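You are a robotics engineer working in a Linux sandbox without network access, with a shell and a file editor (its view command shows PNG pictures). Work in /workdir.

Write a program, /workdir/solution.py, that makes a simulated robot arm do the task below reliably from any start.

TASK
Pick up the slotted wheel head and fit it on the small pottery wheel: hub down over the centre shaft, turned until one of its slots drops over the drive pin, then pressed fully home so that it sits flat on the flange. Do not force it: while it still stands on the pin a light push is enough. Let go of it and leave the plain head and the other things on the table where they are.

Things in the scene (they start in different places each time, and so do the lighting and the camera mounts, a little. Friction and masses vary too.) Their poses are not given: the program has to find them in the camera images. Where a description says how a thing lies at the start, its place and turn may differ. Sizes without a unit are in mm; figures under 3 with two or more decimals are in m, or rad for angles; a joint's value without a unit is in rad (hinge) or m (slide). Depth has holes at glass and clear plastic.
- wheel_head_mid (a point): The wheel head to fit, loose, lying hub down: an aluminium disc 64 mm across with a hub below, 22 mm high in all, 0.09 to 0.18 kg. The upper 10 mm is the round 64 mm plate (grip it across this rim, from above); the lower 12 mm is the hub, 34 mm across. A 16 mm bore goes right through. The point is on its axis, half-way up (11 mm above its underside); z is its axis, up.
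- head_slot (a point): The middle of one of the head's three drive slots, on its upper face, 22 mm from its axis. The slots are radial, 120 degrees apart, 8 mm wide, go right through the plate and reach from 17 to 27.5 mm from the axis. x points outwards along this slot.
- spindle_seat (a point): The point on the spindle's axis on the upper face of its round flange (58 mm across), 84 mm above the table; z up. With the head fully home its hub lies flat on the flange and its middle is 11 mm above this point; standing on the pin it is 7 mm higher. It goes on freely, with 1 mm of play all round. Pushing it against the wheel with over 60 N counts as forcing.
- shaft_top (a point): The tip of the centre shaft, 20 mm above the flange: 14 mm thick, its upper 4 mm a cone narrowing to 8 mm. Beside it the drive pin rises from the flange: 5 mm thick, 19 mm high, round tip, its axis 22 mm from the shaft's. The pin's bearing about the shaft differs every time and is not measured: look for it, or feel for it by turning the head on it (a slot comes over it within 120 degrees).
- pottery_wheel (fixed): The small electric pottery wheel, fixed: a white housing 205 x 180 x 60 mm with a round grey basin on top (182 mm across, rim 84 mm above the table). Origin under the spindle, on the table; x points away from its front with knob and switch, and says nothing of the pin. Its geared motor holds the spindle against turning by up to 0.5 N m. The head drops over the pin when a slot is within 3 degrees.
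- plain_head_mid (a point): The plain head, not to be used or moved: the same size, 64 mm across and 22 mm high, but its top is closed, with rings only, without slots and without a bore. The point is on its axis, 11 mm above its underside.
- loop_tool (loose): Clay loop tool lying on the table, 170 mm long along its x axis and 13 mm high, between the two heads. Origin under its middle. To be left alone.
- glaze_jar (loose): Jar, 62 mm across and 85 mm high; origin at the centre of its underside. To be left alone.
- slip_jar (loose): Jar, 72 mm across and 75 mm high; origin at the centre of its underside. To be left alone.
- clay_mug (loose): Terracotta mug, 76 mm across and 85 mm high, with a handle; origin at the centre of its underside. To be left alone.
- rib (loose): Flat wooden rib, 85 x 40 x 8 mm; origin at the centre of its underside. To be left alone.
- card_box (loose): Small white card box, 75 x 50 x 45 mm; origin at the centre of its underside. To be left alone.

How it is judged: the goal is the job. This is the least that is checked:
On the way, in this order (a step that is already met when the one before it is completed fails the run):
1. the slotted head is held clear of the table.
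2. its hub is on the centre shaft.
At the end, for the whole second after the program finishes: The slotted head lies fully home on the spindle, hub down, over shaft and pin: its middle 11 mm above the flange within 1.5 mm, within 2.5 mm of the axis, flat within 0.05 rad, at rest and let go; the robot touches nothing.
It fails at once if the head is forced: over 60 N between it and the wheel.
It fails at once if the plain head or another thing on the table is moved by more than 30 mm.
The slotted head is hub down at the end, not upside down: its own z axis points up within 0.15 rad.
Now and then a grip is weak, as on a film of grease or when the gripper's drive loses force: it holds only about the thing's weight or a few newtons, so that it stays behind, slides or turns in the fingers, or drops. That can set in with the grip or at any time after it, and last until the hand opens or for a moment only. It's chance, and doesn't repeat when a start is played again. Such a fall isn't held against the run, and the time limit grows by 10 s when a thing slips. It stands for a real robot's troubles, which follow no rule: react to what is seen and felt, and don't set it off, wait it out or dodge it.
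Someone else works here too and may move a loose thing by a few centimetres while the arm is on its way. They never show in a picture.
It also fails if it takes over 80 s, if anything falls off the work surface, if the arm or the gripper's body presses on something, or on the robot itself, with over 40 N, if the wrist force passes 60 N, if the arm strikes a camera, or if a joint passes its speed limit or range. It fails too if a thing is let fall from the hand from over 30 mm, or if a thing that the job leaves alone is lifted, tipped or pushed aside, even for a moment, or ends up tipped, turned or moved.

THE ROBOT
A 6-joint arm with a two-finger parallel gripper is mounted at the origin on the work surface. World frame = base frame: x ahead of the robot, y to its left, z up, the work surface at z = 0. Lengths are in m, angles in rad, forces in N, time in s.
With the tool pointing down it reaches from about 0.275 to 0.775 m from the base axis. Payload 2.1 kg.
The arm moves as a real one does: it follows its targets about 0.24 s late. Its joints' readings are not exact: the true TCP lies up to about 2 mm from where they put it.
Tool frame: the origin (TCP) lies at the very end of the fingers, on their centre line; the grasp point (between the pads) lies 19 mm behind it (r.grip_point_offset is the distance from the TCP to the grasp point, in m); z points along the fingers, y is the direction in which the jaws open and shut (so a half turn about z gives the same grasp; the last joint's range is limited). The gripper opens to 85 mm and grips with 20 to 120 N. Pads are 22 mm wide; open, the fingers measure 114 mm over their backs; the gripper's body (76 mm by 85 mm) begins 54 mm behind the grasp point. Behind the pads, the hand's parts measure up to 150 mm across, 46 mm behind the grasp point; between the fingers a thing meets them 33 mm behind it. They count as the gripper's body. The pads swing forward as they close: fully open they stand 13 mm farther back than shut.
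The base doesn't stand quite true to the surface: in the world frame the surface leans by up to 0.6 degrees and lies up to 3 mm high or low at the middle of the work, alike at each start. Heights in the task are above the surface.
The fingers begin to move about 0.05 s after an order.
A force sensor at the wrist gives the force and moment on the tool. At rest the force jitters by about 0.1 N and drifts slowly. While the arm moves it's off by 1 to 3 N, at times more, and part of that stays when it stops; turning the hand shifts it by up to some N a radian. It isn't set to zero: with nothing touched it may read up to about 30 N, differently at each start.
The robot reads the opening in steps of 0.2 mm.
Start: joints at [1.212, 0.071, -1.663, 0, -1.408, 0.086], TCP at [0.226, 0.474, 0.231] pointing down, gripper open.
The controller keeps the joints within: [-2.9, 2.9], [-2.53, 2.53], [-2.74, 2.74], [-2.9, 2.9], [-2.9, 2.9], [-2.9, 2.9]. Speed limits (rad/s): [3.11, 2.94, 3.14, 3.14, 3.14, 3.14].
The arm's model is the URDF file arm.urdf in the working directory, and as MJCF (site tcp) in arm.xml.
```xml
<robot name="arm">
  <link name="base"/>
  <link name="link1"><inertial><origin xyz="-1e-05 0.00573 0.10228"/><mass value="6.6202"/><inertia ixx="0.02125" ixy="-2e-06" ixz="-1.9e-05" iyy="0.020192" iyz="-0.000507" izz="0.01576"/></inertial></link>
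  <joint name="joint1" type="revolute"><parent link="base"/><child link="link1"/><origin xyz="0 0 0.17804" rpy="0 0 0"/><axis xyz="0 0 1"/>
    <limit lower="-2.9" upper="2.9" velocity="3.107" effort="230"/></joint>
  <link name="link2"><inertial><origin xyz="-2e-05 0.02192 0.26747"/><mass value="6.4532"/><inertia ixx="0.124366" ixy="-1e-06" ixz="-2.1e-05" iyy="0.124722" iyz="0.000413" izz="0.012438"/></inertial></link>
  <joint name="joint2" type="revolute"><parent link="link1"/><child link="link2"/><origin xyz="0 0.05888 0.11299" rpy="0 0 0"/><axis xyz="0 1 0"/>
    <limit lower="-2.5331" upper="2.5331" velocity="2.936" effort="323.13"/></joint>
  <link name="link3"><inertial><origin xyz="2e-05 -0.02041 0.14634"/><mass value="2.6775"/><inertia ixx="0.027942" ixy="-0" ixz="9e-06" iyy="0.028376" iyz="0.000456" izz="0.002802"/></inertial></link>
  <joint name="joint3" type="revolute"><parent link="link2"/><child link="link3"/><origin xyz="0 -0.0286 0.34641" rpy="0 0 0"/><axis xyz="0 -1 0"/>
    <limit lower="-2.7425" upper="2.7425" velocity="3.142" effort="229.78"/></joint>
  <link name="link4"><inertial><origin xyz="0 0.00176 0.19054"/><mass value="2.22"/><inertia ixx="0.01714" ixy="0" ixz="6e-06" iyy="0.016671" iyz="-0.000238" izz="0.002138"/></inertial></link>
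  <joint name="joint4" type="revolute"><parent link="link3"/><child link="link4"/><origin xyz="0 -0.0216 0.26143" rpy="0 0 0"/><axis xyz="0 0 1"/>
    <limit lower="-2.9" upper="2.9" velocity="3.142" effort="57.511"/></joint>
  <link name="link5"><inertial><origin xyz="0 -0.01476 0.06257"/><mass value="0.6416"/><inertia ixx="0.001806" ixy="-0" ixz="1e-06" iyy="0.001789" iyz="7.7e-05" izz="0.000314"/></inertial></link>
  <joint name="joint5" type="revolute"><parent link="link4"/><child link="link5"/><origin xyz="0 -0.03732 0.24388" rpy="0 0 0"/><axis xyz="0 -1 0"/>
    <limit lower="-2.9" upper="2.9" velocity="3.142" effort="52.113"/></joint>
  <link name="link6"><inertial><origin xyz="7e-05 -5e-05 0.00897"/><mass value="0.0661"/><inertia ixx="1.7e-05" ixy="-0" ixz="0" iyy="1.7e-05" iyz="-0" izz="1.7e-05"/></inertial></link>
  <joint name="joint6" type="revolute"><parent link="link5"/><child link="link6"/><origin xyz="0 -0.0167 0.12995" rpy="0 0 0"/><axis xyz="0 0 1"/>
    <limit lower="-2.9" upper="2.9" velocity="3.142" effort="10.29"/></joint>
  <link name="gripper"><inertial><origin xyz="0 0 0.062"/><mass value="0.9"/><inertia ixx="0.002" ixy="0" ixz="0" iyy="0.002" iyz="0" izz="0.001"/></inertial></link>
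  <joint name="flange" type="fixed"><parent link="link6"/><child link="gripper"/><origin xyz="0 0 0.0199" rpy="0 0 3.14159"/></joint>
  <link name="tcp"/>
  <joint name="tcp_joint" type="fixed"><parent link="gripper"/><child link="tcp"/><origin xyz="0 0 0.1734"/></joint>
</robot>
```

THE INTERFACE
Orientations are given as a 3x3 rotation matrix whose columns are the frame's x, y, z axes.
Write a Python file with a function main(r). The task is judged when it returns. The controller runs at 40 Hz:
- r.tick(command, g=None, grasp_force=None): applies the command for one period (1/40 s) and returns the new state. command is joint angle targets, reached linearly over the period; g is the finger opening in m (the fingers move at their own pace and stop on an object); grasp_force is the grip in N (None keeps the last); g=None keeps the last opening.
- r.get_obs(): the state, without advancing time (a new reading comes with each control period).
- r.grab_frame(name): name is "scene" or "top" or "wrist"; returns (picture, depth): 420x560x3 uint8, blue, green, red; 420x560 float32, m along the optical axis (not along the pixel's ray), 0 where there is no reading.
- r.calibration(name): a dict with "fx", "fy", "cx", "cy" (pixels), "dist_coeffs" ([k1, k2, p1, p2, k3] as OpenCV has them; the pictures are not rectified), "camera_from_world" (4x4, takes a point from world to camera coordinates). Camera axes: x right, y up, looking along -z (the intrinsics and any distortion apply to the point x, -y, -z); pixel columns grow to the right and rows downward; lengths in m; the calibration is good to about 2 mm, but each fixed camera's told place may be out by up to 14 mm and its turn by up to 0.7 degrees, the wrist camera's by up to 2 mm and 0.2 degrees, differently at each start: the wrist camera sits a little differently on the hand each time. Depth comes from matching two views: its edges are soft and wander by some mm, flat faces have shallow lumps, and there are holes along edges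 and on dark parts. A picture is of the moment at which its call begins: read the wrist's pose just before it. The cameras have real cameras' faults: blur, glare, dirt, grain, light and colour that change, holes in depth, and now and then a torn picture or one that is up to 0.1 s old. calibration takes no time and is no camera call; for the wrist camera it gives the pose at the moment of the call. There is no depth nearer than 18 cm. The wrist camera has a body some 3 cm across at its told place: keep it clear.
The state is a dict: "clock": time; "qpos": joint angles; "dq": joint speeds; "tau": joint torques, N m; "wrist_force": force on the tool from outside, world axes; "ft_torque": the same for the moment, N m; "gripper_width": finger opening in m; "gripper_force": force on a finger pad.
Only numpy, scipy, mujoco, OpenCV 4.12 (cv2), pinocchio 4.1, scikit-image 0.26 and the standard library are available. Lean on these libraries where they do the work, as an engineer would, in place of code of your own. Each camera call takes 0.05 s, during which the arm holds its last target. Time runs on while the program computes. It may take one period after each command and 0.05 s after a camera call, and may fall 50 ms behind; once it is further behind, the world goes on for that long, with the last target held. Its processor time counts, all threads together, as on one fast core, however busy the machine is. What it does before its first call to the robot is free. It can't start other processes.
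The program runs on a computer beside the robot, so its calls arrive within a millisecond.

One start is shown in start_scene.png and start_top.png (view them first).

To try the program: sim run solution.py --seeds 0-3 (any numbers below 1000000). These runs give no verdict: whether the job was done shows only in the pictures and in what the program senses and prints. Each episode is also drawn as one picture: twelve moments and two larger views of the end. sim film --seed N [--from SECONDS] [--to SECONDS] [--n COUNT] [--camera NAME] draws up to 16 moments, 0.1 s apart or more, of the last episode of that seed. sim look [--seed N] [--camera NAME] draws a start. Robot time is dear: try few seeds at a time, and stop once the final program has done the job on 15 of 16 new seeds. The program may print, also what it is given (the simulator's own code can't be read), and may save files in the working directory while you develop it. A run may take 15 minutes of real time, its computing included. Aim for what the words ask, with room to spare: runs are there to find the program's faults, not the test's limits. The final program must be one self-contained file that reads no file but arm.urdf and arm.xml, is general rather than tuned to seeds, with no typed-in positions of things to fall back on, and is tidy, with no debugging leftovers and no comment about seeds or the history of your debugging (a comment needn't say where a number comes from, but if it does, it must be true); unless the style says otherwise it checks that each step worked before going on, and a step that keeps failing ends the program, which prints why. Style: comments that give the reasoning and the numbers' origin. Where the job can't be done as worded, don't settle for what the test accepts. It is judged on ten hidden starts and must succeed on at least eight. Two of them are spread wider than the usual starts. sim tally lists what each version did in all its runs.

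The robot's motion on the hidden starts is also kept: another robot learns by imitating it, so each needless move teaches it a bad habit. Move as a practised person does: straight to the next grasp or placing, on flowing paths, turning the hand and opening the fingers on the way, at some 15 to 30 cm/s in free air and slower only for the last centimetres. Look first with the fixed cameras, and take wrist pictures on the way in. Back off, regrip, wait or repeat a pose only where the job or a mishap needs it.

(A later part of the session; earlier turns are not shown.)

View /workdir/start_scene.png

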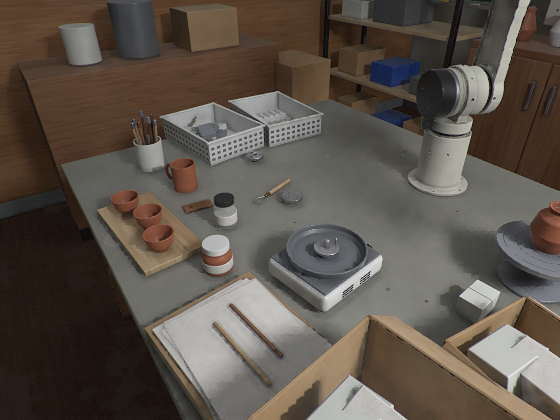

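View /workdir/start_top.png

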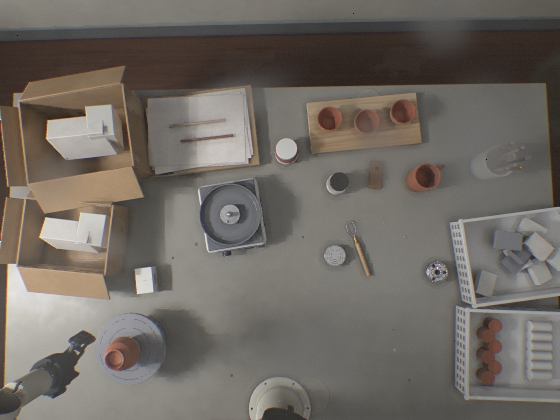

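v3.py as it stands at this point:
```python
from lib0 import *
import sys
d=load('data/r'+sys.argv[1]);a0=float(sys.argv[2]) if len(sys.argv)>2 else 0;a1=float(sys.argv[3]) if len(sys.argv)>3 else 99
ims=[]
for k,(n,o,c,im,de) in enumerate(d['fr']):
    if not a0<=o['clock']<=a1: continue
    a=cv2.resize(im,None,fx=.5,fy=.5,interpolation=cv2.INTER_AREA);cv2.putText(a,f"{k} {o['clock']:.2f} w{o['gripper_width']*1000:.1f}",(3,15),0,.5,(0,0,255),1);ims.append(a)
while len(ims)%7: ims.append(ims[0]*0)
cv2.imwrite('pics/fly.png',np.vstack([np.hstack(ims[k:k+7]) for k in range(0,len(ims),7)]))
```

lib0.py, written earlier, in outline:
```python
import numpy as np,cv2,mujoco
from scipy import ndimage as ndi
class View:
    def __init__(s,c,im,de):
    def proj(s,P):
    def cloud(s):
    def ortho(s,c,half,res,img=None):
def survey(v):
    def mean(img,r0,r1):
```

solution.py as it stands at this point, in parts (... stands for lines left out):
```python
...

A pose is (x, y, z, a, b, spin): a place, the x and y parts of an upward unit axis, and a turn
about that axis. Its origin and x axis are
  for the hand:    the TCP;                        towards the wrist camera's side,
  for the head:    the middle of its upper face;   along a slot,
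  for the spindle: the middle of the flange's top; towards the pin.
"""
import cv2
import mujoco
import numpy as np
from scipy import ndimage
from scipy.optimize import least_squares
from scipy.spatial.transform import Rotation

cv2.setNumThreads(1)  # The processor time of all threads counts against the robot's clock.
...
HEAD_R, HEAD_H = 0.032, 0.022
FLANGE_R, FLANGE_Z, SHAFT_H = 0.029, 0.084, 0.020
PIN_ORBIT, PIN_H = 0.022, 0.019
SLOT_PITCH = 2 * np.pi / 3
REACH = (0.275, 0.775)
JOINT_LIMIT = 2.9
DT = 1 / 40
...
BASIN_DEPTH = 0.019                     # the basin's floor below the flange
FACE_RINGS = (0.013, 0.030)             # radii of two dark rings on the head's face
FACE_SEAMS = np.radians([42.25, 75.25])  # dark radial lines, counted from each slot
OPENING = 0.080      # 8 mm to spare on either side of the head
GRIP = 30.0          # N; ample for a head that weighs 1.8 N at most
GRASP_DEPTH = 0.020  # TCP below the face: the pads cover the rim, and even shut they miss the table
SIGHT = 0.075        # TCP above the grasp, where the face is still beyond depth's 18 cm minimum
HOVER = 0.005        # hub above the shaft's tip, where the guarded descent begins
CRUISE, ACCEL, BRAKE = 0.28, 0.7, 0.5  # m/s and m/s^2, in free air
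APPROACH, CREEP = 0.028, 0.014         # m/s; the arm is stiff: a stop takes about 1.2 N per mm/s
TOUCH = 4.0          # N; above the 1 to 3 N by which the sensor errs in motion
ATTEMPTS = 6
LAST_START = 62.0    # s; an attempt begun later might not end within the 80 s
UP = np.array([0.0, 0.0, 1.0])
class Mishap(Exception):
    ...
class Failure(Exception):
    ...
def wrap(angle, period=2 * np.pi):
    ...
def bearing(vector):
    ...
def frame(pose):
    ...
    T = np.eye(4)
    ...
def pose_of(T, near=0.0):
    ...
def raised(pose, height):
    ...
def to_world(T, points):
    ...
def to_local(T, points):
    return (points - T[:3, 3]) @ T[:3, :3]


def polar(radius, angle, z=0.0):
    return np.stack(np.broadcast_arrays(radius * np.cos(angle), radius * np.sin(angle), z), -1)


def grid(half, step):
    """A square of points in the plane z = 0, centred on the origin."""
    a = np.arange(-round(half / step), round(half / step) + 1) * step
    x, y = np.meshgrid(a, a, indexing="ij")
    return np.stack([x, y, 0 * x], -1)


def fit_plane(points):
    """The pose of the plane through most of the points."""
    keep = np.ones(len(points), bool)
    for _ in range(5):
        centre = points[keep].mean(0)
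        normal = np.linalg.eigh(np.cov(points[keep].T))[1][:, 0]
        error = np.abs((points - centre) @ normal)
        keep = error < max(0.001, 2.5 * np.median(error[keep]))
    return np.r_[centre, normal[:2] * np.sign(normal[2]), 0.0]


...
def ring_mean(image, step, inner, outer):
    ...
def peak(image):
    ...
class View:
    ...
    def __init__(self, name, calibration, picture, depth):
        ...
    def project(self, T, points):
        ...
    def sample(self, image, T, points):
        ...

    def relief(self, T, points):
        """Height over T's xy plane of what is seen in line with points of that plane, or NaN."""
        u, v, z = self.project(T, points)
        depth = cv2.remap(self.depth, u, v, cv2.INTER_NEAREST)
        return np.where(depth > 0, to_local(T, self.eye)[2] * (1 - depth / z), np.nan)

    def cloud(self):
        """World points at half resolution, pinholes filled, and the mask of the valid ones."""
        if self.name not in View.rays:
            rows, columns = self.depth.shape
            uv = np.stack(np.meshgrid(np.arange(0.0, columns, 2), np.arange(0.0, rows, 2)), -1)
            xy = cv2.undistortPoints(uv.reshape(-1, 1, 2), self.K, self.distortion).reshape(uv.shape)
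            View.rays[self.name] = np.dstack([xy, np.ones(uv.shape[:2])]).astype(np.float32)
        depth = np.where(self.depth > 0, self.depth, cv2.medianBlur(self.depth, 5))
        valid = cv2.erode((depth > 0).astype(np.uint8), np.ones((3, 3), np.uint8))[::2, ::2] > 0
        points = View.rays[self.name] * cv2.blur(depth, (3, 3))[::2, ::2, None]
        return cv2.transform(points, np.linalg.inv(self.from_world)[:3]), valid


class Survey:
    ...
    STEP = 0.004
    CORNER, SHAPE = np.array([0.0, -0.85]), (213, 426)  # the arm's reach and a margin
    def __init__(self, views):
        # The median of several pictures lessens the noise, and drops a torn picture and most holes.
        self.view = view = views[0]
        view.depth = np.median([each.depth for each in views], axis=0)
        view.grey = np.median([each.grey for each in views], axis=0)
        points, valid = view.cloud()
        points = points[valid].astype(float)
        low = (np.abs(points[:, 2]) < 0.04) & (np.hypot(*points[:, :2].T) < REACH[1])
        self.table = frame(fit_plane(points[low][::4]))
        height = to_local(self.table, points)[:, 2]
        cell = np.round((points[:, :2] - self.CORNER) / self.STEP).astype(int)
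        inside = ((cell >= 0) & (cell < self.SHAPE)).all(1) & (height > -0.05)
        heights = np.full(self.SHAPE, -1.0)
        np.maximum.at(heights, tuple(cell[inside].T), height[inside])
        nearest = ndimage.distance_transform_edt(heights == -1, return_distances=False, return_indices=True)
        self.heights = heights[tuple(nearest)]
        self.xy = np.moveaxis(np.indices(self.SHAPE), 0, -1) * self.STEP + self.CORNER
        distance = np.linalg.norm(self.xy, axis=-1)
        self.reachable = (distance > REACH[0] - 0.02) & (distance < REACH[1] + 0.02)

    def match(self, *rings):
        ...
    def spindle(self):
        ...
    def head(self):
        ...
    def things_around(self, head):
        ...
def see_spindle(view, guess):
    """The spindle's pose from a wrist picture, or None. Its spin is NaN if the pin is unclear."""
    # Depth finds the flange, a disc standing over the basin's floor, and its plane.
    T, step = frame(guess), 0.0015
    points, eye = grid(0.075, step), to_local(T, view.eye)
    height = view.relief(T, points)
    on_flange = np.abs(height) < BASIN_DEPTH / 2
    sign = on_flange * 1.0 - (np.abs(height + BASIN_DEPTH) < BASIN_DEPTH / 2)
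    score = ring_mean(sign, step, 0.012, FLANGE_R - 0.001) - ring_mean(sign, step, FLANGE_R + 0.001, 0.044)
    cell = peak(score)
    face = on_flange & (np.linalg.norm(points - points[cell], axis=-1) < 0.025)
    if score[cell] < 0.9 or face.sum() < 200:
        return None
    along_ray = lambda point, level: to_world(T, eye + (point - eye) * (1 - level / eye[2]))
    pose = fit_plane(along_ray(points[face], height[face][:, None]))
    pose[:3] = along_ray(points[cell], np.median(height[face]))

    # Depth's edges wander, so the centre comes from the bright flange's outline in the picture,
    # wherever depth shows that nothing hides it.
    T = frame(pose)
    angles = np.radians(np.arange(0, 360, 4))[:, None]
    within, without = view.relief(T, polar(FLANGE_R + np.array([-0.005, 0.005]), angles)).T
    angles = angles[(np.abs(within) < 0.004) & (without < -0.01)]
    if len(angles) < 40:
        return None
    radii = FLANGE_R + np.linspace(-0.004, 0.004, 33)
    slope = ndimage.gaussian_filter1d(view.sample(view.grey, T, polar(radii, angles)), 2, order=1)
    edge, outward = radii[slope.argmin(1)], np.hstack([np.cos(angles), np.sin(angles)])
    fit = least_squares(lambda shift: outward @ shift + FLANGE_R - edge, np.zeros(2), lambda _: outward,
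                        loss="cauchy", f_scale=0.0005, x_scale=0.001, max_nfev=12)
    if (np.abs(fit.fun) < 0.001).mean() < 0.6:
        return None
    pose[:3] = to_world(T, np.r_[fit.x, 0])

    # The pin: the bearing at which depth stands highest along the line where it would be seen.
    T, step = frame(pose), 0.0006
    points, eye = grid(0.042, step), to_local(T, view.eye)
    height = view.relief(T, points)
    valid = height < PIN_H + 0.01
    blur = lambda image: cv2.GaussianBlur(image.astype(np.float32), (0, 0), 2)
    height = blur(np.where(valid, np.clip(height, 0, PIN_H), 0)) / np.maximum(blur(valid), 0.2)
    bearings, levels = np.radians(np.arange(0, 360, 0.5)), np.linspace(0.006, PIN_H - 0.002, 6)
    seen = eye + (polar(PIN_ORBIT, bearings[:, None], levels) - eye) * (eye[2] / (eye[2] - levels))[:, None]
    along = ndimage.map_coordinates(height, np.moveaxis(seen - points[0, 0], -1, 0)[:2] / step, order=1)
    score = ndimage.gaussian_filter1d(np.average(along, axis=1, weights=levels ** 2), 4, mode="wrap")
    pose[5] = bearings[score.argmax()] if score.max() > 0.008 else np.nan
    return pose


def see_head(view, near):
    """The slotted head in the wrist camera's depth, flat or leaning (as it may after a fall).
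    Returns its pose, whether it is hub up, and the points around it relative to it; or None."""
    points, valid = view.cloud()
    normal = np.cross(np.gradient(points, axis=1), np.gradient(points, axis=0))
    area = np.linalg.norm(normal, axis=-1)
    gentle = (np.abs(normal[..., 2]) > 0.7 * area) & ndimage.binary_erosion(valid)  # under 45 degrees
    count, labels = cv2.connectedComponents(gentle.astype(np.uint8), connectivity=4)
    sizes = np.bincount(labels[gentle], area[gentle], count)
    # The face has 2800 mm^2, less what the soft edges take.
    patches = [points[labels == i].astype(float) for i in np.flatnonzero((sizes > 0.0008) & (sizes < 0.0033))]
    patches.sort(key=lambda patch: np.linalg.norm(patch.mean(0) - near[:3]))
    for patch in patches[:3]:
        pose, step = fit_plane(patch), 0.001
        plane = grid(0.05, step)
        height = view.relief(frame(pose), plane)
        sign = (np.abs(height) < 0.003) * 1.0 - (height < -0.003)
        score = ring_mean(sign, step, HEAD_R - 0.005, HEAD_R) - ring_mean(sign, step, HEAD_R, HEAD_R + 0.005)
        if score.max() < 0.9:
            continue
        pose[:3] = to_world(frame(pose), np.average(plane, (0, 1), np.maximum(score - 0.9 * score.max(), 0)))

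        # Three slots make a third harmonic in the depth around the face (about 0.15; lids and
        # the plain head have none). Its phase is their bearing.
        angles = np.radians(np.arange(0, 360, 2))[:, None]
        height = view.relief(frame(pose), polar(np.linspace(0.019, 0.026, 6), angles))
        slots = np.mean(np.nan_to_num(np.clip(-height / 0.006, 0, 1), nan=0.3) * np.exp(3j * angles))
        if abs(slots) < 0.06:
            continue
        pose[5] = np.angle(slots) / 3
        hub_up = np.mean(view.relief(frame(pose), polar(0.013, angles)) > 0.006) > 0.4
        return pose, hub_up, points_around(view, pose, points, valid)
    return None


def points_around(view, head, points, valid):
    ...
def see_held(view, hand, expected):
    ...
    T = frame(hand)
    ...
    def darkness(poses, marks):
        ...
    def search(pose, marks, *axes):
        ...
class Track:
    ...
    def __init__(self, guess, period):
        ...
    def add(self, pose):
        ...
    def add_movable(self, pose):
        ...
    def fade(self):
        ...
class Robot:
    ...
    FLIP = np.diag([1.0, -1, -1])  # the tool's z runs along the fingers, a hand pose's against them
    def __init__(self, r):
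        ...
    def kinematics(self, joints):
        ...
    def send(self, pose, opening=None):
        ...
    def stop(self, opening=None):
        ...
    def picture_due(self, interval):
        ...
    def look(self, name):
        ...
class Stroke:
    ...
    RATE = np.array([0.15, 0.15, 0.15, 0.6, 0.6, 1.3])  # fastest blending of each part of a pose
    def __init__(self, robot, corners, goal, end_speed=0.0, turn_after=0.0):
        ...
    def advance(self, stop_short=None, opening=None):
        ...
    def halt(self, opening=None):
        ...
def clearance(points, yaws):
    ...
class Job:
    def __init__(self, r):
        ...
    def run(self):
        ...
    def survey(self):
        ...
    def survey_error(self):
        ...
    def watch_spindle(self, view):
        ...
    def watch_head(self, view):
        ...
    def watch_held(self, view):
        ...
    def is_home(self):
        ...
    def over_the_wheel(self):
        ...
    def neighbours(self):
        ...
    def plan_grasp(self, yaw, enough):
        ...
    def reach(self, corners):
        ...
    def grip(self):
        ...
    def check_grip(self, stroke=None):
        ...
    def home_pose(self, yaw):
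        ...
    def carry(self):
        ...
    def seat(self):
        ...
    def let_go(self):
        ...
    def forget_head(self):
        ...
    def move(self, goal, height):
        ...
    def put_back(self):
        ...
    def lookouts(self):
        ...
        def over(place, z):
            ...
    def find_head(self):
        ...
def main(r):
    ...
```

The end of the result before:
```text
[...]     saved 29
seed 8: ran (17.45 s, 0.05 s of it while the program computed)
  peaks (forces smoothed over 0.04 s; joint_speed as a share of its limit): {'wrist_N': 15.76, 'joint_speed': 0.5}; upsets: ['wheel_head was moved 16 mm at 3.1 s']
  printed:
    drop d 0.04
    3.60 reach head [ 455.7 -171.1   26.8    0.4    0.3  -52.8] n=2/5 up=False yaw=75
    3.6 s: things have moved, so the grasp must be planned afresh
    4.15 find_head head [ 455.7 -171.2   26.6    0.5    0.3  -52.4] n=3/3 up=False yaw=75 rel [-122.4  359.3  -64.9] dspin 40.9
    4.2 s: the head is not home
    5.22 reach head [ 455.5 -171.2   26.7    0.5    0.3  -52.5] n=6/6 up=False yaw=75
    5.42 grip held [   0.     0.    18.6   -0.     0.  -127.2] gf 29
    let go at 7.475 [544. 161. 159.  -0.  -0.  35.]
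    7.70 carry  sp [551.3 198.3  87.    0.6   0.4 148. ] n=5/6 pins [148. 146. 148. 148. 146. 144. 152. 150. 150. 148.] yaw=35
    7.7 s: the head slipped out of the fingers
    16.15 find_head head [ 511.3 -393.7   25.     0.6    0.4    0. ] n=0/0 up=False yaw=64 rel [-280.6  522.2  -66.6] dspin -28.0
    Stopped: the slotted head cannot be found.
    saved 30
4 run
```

```bash
cd /workdir; python3 v3.py 29 7.2; cp pics/fly.png pics/a.png;  python3 v3.py 30 7.3
```

View /workdir/pics/a.png

View /workdir/pics/fly.png

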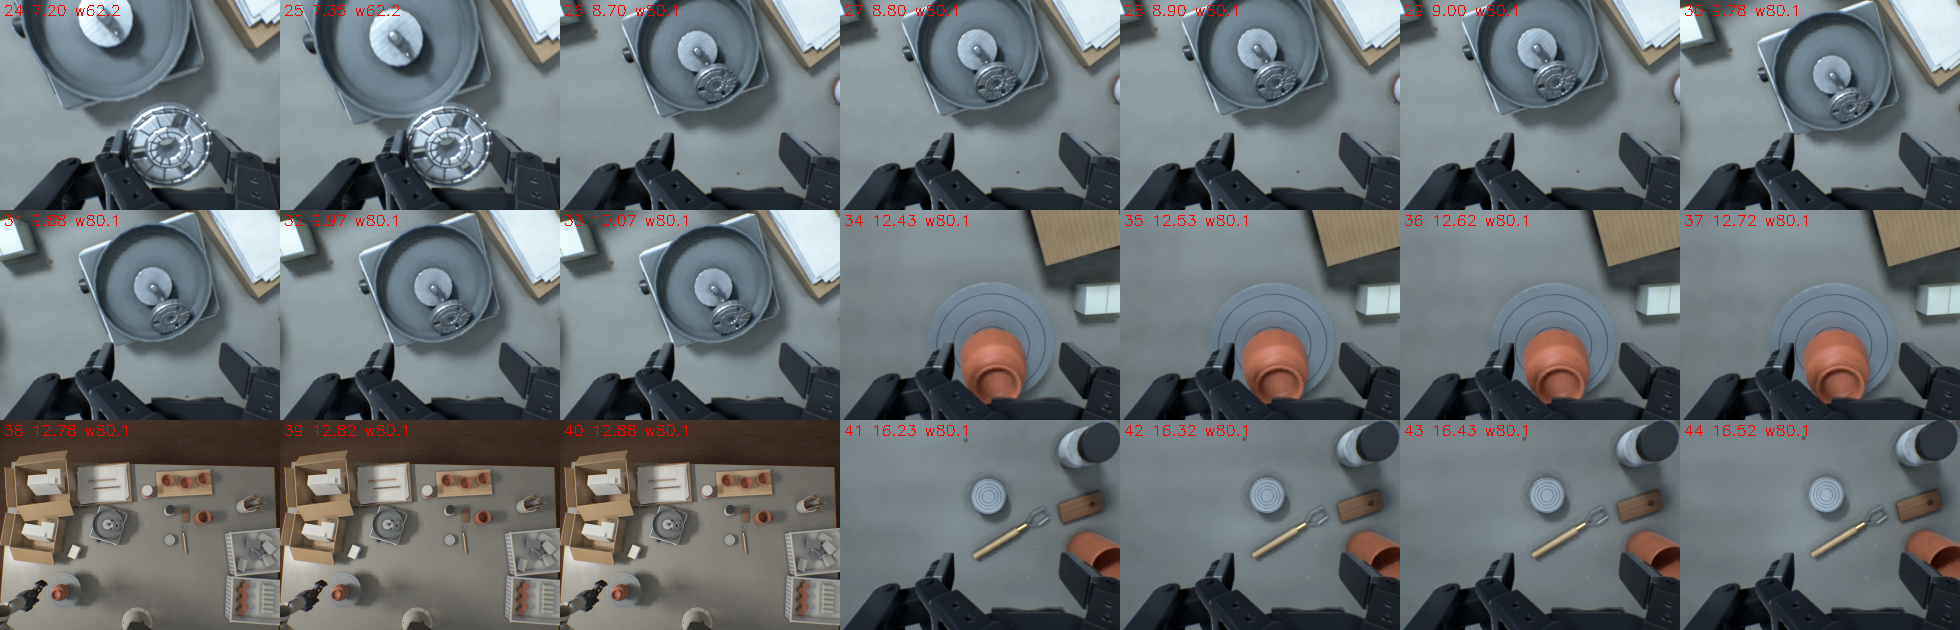

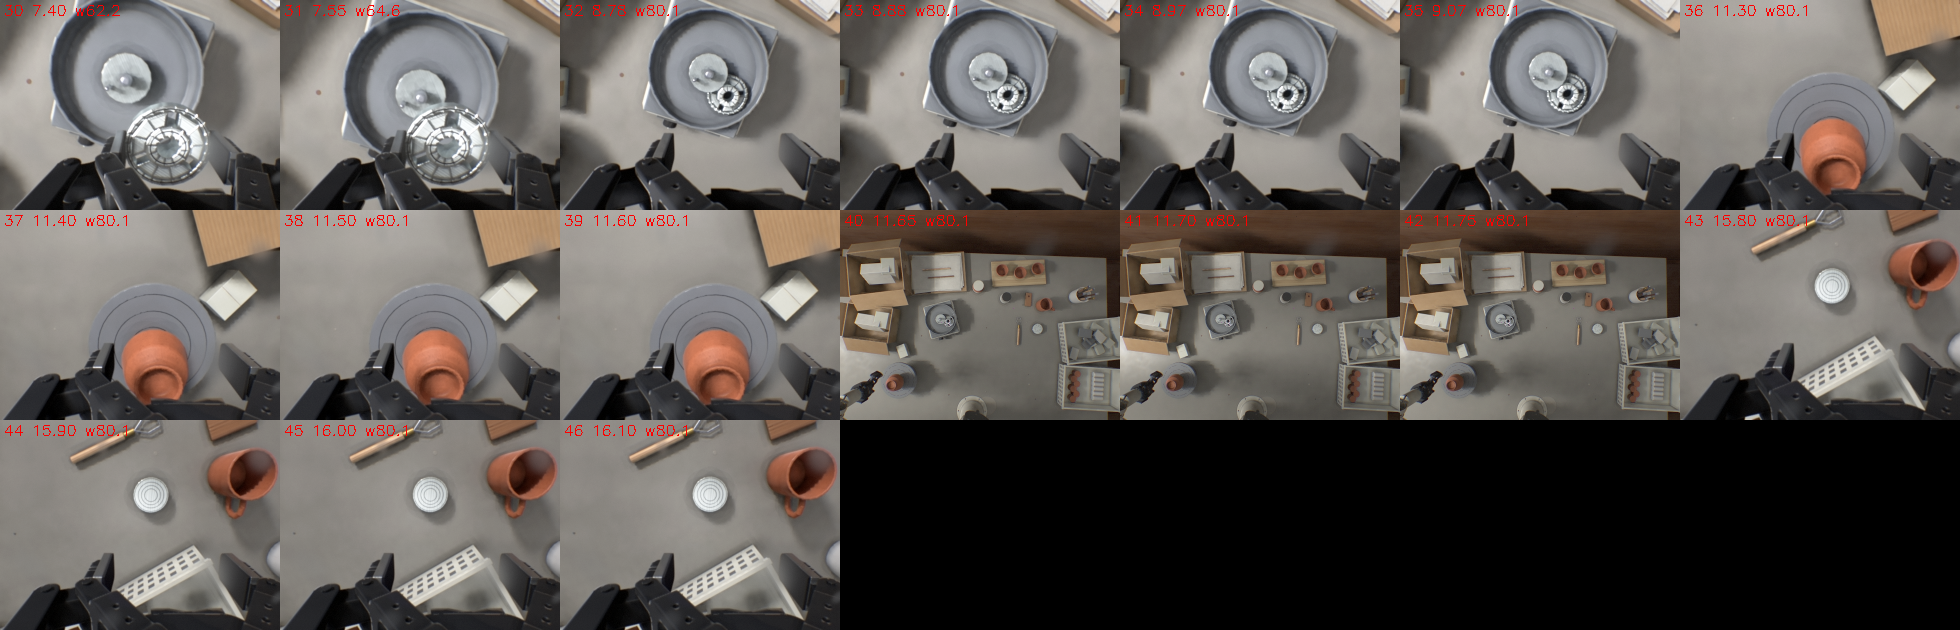

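```bash
cd /workdir; cat > v14.py <<'E'
from solution import *
from lib0 import load
rows=[]
for i,k in ((29,27),(29,31),(30,33)):
    f=load(f'data/r{i}')['fr'][k];view=View('wrist',*f[2:])
    points, valid = view.cloud()
    normal = np.cross(np.gradient(points, axis=1), np.gradient(points, axis=0))
    area = np.linalg.norm(normal, axis=-1)
    gentle = (np.abs(normal[..., 2]) > 0.7 * area) & ndimage.binary_erosion(valid)
    count, labels = cv2.connectedComponents(gentle.astype(np.uint8), connectivity=4)
    col=np.random.RandomState(0).randint(60,255,(count,3)).astype(np.uint8);col[0]=0
    hv=cv2.applyColorMap(np.clip((points[...,2]-.06)/.06*255,0,255).astype(np.uint8),cv2.COLORMAP_TURBO)
    nv=(-normal/np.maximum(area,1e-12)[...,None]*127+128).astype(np.uint8)
    c=lambda a:cv2.resize(a[30:140,100:210],None,fx=4,fy=4,interpolation=0)
    rows.append(np.hstack([cv2.resize(f[3][60:280,200:420],None,fx=2,fy=2),c(hv),c(nv),c(col[labels])]))
cv2.imwrite('pics/z.png',np.vstack(rows))
E
python3 v14.py
```

View /workdir/pics/z.png

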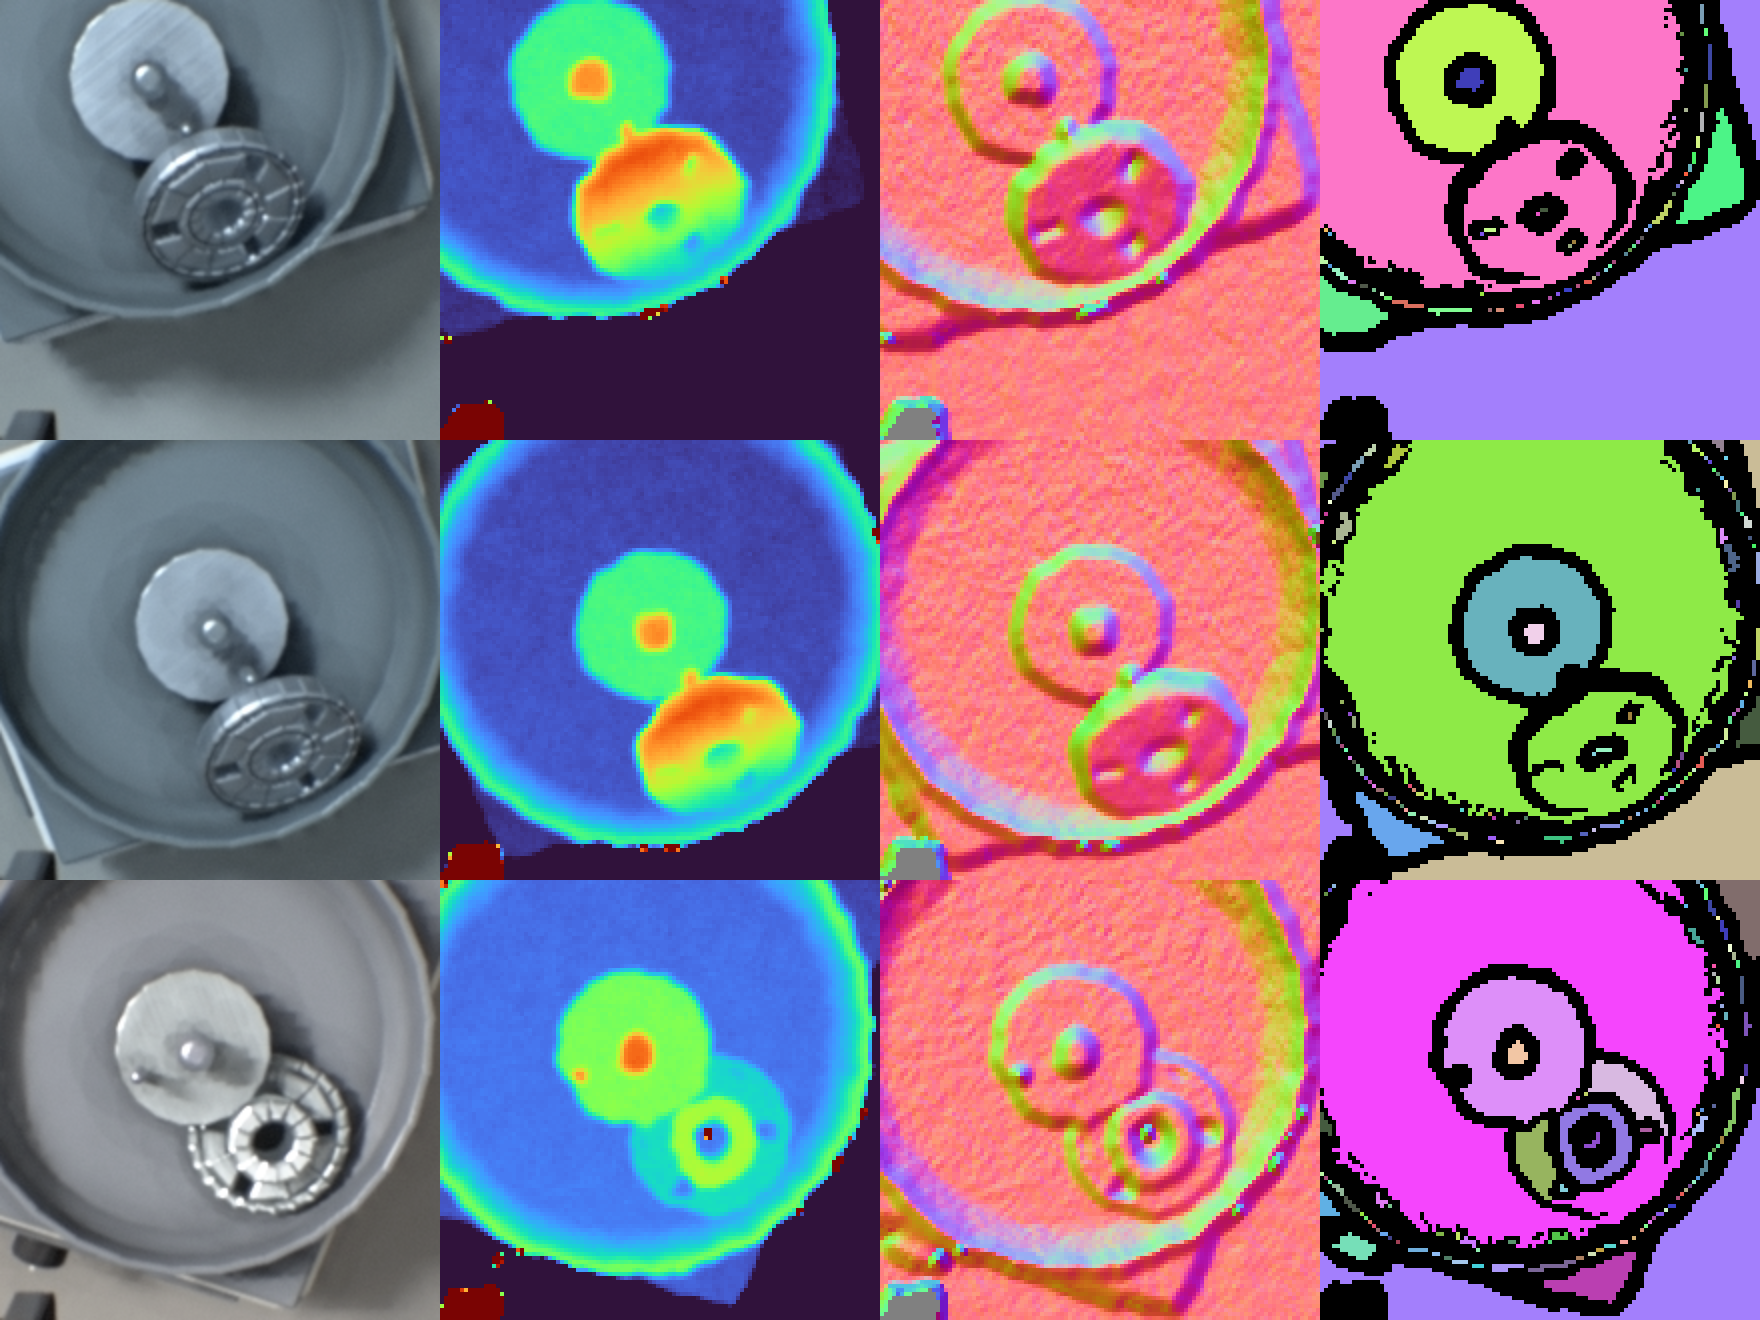

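```bash
cd /workdir; cp solution.py old_solution.py; python3 - <<'E'
s=open('solution.py').read()
def rep(a,b):
    global s
    assert s.count(a)==1,(s.count(a),a)
    s=s.replace(a,b)
rep('''    normal = np.cross(np.gradient(points, axis=1), np.gradient(points, axis=0))
    area = np.linalg.norm(normal, axis=-1)
    gentle = (np.abs(normal[..., 2]) > 0.7 * area) & ndimage.binary_erosion(valid)  # under 45 degrees
    count, labels = cv2.connectedComponents(gentle.astype(np.uint8), connectivity=4)
    sizes = np.bincount(labels[gentle], area[gentle], count)
    # The face has 2800 mm^2, less what the soft edges take.
    patches = [points[labels == i].astype(float) for i in np.flatnonzero((sizes > 0.0008) & (sizes < 0.0033))]
''','''    slopes = lambda image: [cv2.Sobel(image, -1, *order, scale=1 / 8) for order in ((1, 0), (0, 1))]
    normal = np.cross(*slopes(points))
    area = np.linalg.norm(normal, axis=-1)
    normal /= np.maximum(area, 1e-12)[..., None]
    bend = cv2.transform(sum(slope ** 2 for slope in slopes(normal)), np.ones((1, 3)))
    # Patches that are even (under 0.15 rad per point) and lean by less than 45 degrees.
    even = (bend < 0.15 ** 2) & (np.abs(normal[..., 2]) > 0.7) & valid
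    count, labels = cv2.connectedComponents(even.astype(np.uint8), connectivity=4)
    sizes = np.bincount(labels[even], area[even], count)
    # The face has 2800 mm^2, but soft edges take much of that and may cut it into three.
    patches = [points[labels == i].astype(float) for i in np.flatnonzero((sizes > 0.0003) & (sizes < 0.0033))]
''')
rep('''        plane = grid(0.05, step)
        height = view.relief(frame(pose), plane)
        sign = (np.abs(height) < 0.003) * 1.0 - (height < -0.003)
''','''        plane = grid(0.062, step)
        height = view.relief(frame(pose), plane)
        sign = (np.abs(height) < 0.003) * 1.0 - (np.abs(height) > 0.003)
''')
rep('''        pose[:3] = to_world(frame(pose), np.average(plane, (0, 1), np.maximum(score - 0.9 * score.max(), 0)))
''','''        centre = np.average(plane, (0, 1), np.maximum(score - 0.9 * score.max(), 0))
        face = (sign > 0) & (np.linalg.norm(plane - centre, axis=-1) < HEAD_R - 0.004)
        whole = fit_plane(view.surface(frame(pose), plane[face], height[face]))
        pose[:3], pose[3:5] = to_world(frame(pose), centre), whole[3:5]
        pose = raised(pose, -to_local(frame(whole), pose[:3])[2])
''')
rep('''    def cloud(self):''','''    def surface(self, T, points, relief):
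        """The world points that a relief stands for."""
        eye = to_local(T, self.eye)
        return to_world(T, eye + (points - eye) * (1 - relief / eye[2])[..., None])

    def cloud(self):''')
rep('''    along_ray = lambda point, level: to_world(T, eye + (point - eye) * (1 - level / eye[2]))
    pose = fit_plane(along_ray(points[face], height[face][:, None]))
    pose[:3] = along_ray(points[cell], np.median(height[face]))
''','''    pose = fit_plane(view.surface(T, points[face], height[face]))
    pose[:3] = view.surface(T, points[cell], np.median(height[face]))
''')
rep('''    T, step = frame(guess), 0.0015
    points, eye = grid(0.075, step), to_local(T, view.eye)
''','''    T, step = frame(guess), 0.0015
    points = grid(0.075, step)
''')
open('solution.py','w').write(s)
E
cat > v15.py <<'E'
import solution as N, old_solution as O, numpy as np,time,sys
from lib0 import load
S=np.r_[1000,1000,1000,57.3,57.3,57.3];np.set_printoptions(precision=1)
class R0:
    def get_obs(s): return {'qpos':np.zeros(6),'clock':0}
rb=N.Robot(R0());tn=[];to=[]
for i in list(range(11,31)):
    c=[0,0];D=[]
    for k,f in enumerate(load(f'data/r{i}')['fr']):
        if f[0]!='wrist' or f[1]['gripper_width']<.07: continue
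        near=rb.kinematics(f[1]['qpos'])[:3,3].copy();near[2]=.03
        t=time.time();a=N.see_head(N.View('wrist',*f[2:]),near);tn.append(time.time()-t);t=time.time();b=O.see_head(O.View('wrist',*f[2:]),near);to.append(time.time()-t)
        c[0]+=a is not None;c[1]+=b is not None
        if a and b: d=a[0]-b[0];d[5]=N.wrap(d[5],2.094);D.append(d*S)
        elif a: print('   new',i,k,a[0]*S,a[1])
        elif b: print('   lost',i,k,b[0]*S)
    print(i,c,np.abs(D).max(0))
print(np.percentile(tn,[50,95])*1000,np.percentile(to,[50,95])*1000)
E
python3 v15.py
```

```text
   lost 11 11 [ 545.3 -176.1   26.2    0.7    0.3   58.2]
   lost 11 30 [526.6 107.6 109.5   0.7   0.4 -15.8]
11 [8, 10] [0.4 0.7 0.1 0.2 0.2 0.6]
   new 12 11 [ 401.6 -278.4   26.9    0.8   -0.2   24.2] False
12 [12, 11] [0.2 0.3 0.  0.2 0.2 0.5]
   new 13 11 [ 557.  -413.5   23.3    0.9   -0.1   49. ] False
13 [9, 8] [0.3 0.5 0.  0.1 0.3 0.3]
   lost 14 10 [ 444.2 -233.    25.1    1.     0.9   22.1]
   new 14 11 [ 443.9 -231.9   24.8    0.8    0.2   22.2] False
   new 14 12 [ 434.2 -249.3   18.4    0.9    0.4   22.1] False
14 [23, 22] [0.2 0.4 0.1 0.2 0.2 0.3]
   new 15 10 [ 434.5 -115.3   24.6    0.9    0.1  -29.2] False
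15 [11, 10] [0.3 0.7 0.1 0.1 0.1 0.2]
   lost 16 10 [ 546.9 -310.4   27.1    0.8    0.4   36.9]
   new 16 11 [ 547.1 -310.    27.     0.8    0.    37.4] False
16 [8, 8] [0.2 0.5 0.  0.2 0.1 0.2]
17 [7, 7] [0.3 0.6 0.1 0.2 0.1 0.5]
18 [14, 14] [0.4 0.4 0.1 0.3 0.6 0.4]
   new 19 10 [ 439.9 -179.9   24.9    0.6    0.2   -1.7] False
19 [8, 7] [0.3 0.6 0.  0.1 0.1 0.3]
   new 20 11 [ 632.7 -175.1   21.4    0.4   -0.1  -11.8] False
20 [10, 9] [0.3 0.3 0.1 0.2 0.4 0.2]
   new 21 10 [ 390.3 -280.7   24.6    0.5   -0.2   49.7] False
21 [26, 25] [0.3 0.3 0.1 0.2 0.3 0.8]
   new 22 11 [ 594.8 -308.7   24.7    0.4    0.    -3.1] False
22 [10, 9] [0.2 0.3 0.  0.1 0.1 0.4]
23 [9, 9] [0.2 0.5 0.1 0.1 0.1 0.7]
   new 24 12 [ 546.8 -310.3   26.9    0.9   -0.2   36.8] False
24 [8, 7] [0.1 0.1 0.1 0.2 0.1 0.3]
   lost 25 10 [ 629.9 -167.9   23.6    0.3    0.1  -11.1]
   new 25 11 [ 629.2 -167.6   23.6    0.6    0.1  -11.9] False
   lost 25 12 [ 629.2 -167.9   23.4    0.2    0.2  -11.8]
25 [7, 8] [0.2 0.1 0.1 0.1 0.1 0.4]
   new 26 10 [ 439.9 -179.7   24.9    0.5    0.2   -1.3] False
26 [7, 6] [0.2 0.3 0.1 0.  0.2 0.3]
   lost 27 9 [ 434.8 -113.5   24.8    0.5   -0.1  -28.8]
   new 27 10 [ 435.2 -114.6   24.7    1.     0.1  -28.7] False
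27 [15, 15] [0.3 0.3 0.1 0.2 0.3 0.4]
   new 28 12 [ 546.8 -310.5   26.9    0.9   -0.2   36.2] False
   lost 28 23 [560.8 -69.9  26.1   0.4   0.6  44.8]
   lost 28 24 [560.9 -69.8  26.1   0.8   0.6  45.2]
   lost 28 25 [560.8 -70.3  26.2   0.8   0.5  44.9]
   lost 28 26 [561.  -70.4  26.3   0.7   0.7  46. ]
   lost 28 27 [560.6 -69.6  25.    0.9   0.6  45. ]
   lost 28 28 [561.  -69.4  26.2   0.6   0.2  45.7]
   lost 28 29 [561.  -69.9  26.1   0.7   0.2  46.9]
28 [11, 17] [0.3 0.7 0.1 0.2 0.2 0.4]
   new 29 26 [575.5 132.5  93.4  -4.1 -30.3  36.7] False
   new 29 27 [575.7 132.7  93.5  -4.4 -30.9  38.1] False
   new 29 28 [575.4 132.9  93.5  -4.6 -30.6  37.1] False
   new 29 29 [575.6 132.5  93.3  -4.6 -30.9  36.2] False
   new 29 30 [576.3 132.9  94.2  -5.  -30.8  36.4] False
   new 29 31 [575.9 133.   94.4  -4.9 -30.5  37. ] False
   new 29 32 [576.  132.6  94.1  -4.7 -31.   36.9] False
   new 29 33 [575.8 132.7  94.1  -5.  -30.8  35.9] False
29 [13, 5] [0.4 0.6 0.  0.2 0.2 0.1]
   new 30 11 [ 447.  -183.4   27.5    1.2    0.2  -52.7] False
30 [12, 11] [0.2 0.2 0.1 0.2 0.2 0.2]
[ 63.2 118.6] [ 51.7 106.8]
```

```bash
cd /workdir; python3 - <<'E'
s=open('solution.py').read()
def rep(a,b):
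    global s
    assert s.count(a)==1,(s.count(a),a)
    s=s.replace(a,b)
a=s.index("def see_head(");b=s.index("        plane = grid(0.062")
s=s[:a]+'''def even_patches(points, valid):
    """The cloud's even surfaces that lean by under 45 degrees and could be the head's face.
    That has 2800 mm^2, but soft edges take much of it and may cut it into three."""
    slopes = lambda image: [cv2.Sobel(image, -1, *order, scale=1 / 8) for order in ((1, 0), (0, 1))]
    squared = lambda image: np.einsum("ijk,ijk->ij", image, image)
    normal = np.cross(*slopes(points))
    area = np.sqrt(squared(normal)) + 1e-12
    normal /= area[..., None]
    bend = sum(squared(slope) for slope in slopes(cv2.blur(normal, (2, 2))))
    even = (bend < 0.14 ** 2) & (np.abs(normal[..., 2]) > 0.7) & valid
    count, labels = cv2.connectedComponents(even.astype(np.uint8), connectivity=4)
    sizes = np.bincount(labels[even], area[even], count)
    return [points[labels == i].astype(float) for i in np.flatnonzero((sizes > 0.0003) & (sizes < 0.0033))]


def see_head(view, near):
    """The slotted head in the wrist camera's depth, flat or leaning (as it may after a fall).
    Returns its pose, whether it is hub up, and the points around it relative to it; or None."""
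    points, valid = view.cloud()
    patches = sorted(even_patches(points, valid), key=lambda patch: np.linalg.norm(patch.mean(0) - near[:3]))
    for patch in patches[:3]:
        # Look in the patch's plane for a disc of the head's size.
        pose, step = fit_plane(patch), 0.00125
'''+s[b:]
rep("def grid(half, step):","@functools.cache\ndef grid(half, step):")
rep("import cv2\n","import functools\n\nimport cv2\n")
rep('''    keep = np.ones(len(points), bool)
    for _ in range(5):''','''    points = points[::len(points) // 1000 + 1]
    keep = np.ones(len(points), bool)
    for _ in range(5):''')
rep("fit_plane(points[low][::4])","fit_plane(points[low])")
open('solution.py','w').write(s)
E
export OPENBLAS_NUM_THREADS=1; python3 v15.py | grep -v "  new"
cat > v16.py <<'E'
from solution import *
from lib0 import load
import cProfile,pstats
fr=[f for f in load('data/r21')['fr'] if f[0]=='wrist' and f[1]['gripper_width']>.07]
def go():
    for f in fr: see_head(View('wrist',*f[2:]),np.array([.37,-.28,.03]))
go();cProfile.run('go()','p.out');print(len(fr));pstats.Stats('p.out').sort_stats('tottime').print_stats(14)
E
python3 v16.py | tail -24 | cut -c1-170
```

```text
   lost 11 11 [ 545.3 -176.1   26.2    0.7    0.3   58.2]
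11 [9, 10] [0.2 0.5 0.1 0.2 0.2 0.6]
12 [12, 11] [0.1 0.5 0.1 0.3 0.3 0.3]
13 [9, 8] [0.3 0.5 0.1 0.2 0.4 0.3]
   lost 14 10 [ 444.2 -233.    25.1    1.     0.9   22.1]
14 [23, 22] [0.3 0.3 0.1 0.5 0.3 0.5]
15 [10, 10] [0.3 0.8 0.1 0.3 0.4 0.3]
   lost 16 10 [ 546.9 -310.4   27.1    0.8    0.4   36.9]
16 [8, 8] [0.2 0.5 0.1 0.3 0.4 0.2]
17 [7, 7] [0.4 0.7 0.1 0.2 0.3 0.4]
   lost 18 10 [ 445.3 -195.    25.3    0.5   -0.   -55. ]
18 [13, 14] [0.2 0.5 0.1 0.2 0.4 0.3]
19 [8, 7] [0.5 0.7 0.1 0.4 0.3 0.2]
   lost 20 10 [ 629.7 -167.    23.6    0.4    0.2  -10.3]
20 [9, 9] [0.5 0.2 0.1 0.3 0.2 0.4]
   lost 21 9 [ 393.8 -274.5   26.8    0.3    0.5   45. ]
21 [24, 25] [0.4 0.3 0.1 0.3 0.4 0.4]
22 [10, 9] [0.1 0.5 0.1 0.5 0.4 0.4]
23 [9, 9] [0.3 0.6 0.1 0.2 0.2 0.8]
24 [8, 7] [0.2 0.2 0.1 0.2 0.2 0.6]
   lost 25 10 [ 629.9 -167.9   23.6    0.3    0.1  -11.1]
   lost 25 12 [ 629.2 -167.9   23.4    0.2    0.2  -11.8]
25 [6, 8] [0.4 0.3 0.1 0.5 0.3 0.4]
26 [7, 6] [0.3 0.6 0.1 0.2 0.2 0.3]
   lost 27 9 [ 434.8 -113.5   24.8    0.5   -0.1  -28.8]
27 [15, 15] [0.3 0.3 0.1 0.2 0.2 0.5]
   lost 28 11 [ 547.2 -321.8   24.8    1.3    0.4   38.9]
   lost 28 23 [560.8 -69.9  26.1   0.4   0.6  44.8]
   lost 28 24 [560.9 -69.8  26.1   0.8   0.6  45.2]
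   lost 28 25 [560.8 -70.3  26.2   0.8   0.5  44.9]
   lost 28 26 [561.  -70.4  26.3   0.7   0.7  46. ]
   lost 28 27 [560.6 -69.6  25.    0.9   0.6  45. ]
   lost 28 28 [561.  -69.4  26.2   0.6   0.2  45.7]
   lost 28 29 [561.  -69.9  26.1   0.7   0.2  46.9]
28 [10, 17] [0.2 0.8 0.1 0.3 0.3 0.6]
29 [13, 5] [0.7 0.5 0.1 0.2 0.2 0.4]
   lost 30 12 [ 447.1 -184.2   27.3    0.6    0.1  -52.3]
30 [11, 11] [0.2 0.2 0.1 0.3 0.4 0.2]
[50.7 92.5] [49.5 96.6]
/workdir/solution.py:123: RuntimeWarning: Degrees of freedom <= 0 for slice
  normal = np.linalg.eigh(np.cov(points[keep].T))[1][:, 0]
numpy/lib/_function_base_impl.py:2914: RuntimeWarning: divide by zero encountered in divide
  c *= np.true_divide(1, fact)
numpy/lib/_function_base_impl.py:2914: RuntimeWarning: invalid value encountered in multiply
  c *= np.true_divide(1, fact)
Traceback (most recent call last):
  File "/workdir/v16.py", line 7, in <module>
    go();cProfile.run('go()','p.out');print(len(fr));pstats.Stats('p.out').sort_stats('tottime').print_stats(14)
    ~~^^
  File "/workdir/v16.py", line 6, in go
    for f in fr: see_head(View('wrist',*f[2:]),np.array([.37,-.28,.03]))
                 ~~~~~~~~^^^^^^^^^^^^^^^^^^^^^^^^^^^^^^^^^^^^^^^^^^^^^^^
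  File "/workdir/solution.py", line 329, in see_head
    pose, step = fit_plane(patch), 0.00125
                 ~~~~~~~~~^^^^^^^
  File "/workdir/solution.py", line 123, in fit_plane
    normal = np.linalg.eigh(np.cov(points[keep].T))[1][:, 0]
             ~~~~~~~~~~~~~~^^^^^^^^^^^^^^^^^^^^^^^^
numpy.linalg.LinAlgError: Eigenvalues did not converge
```

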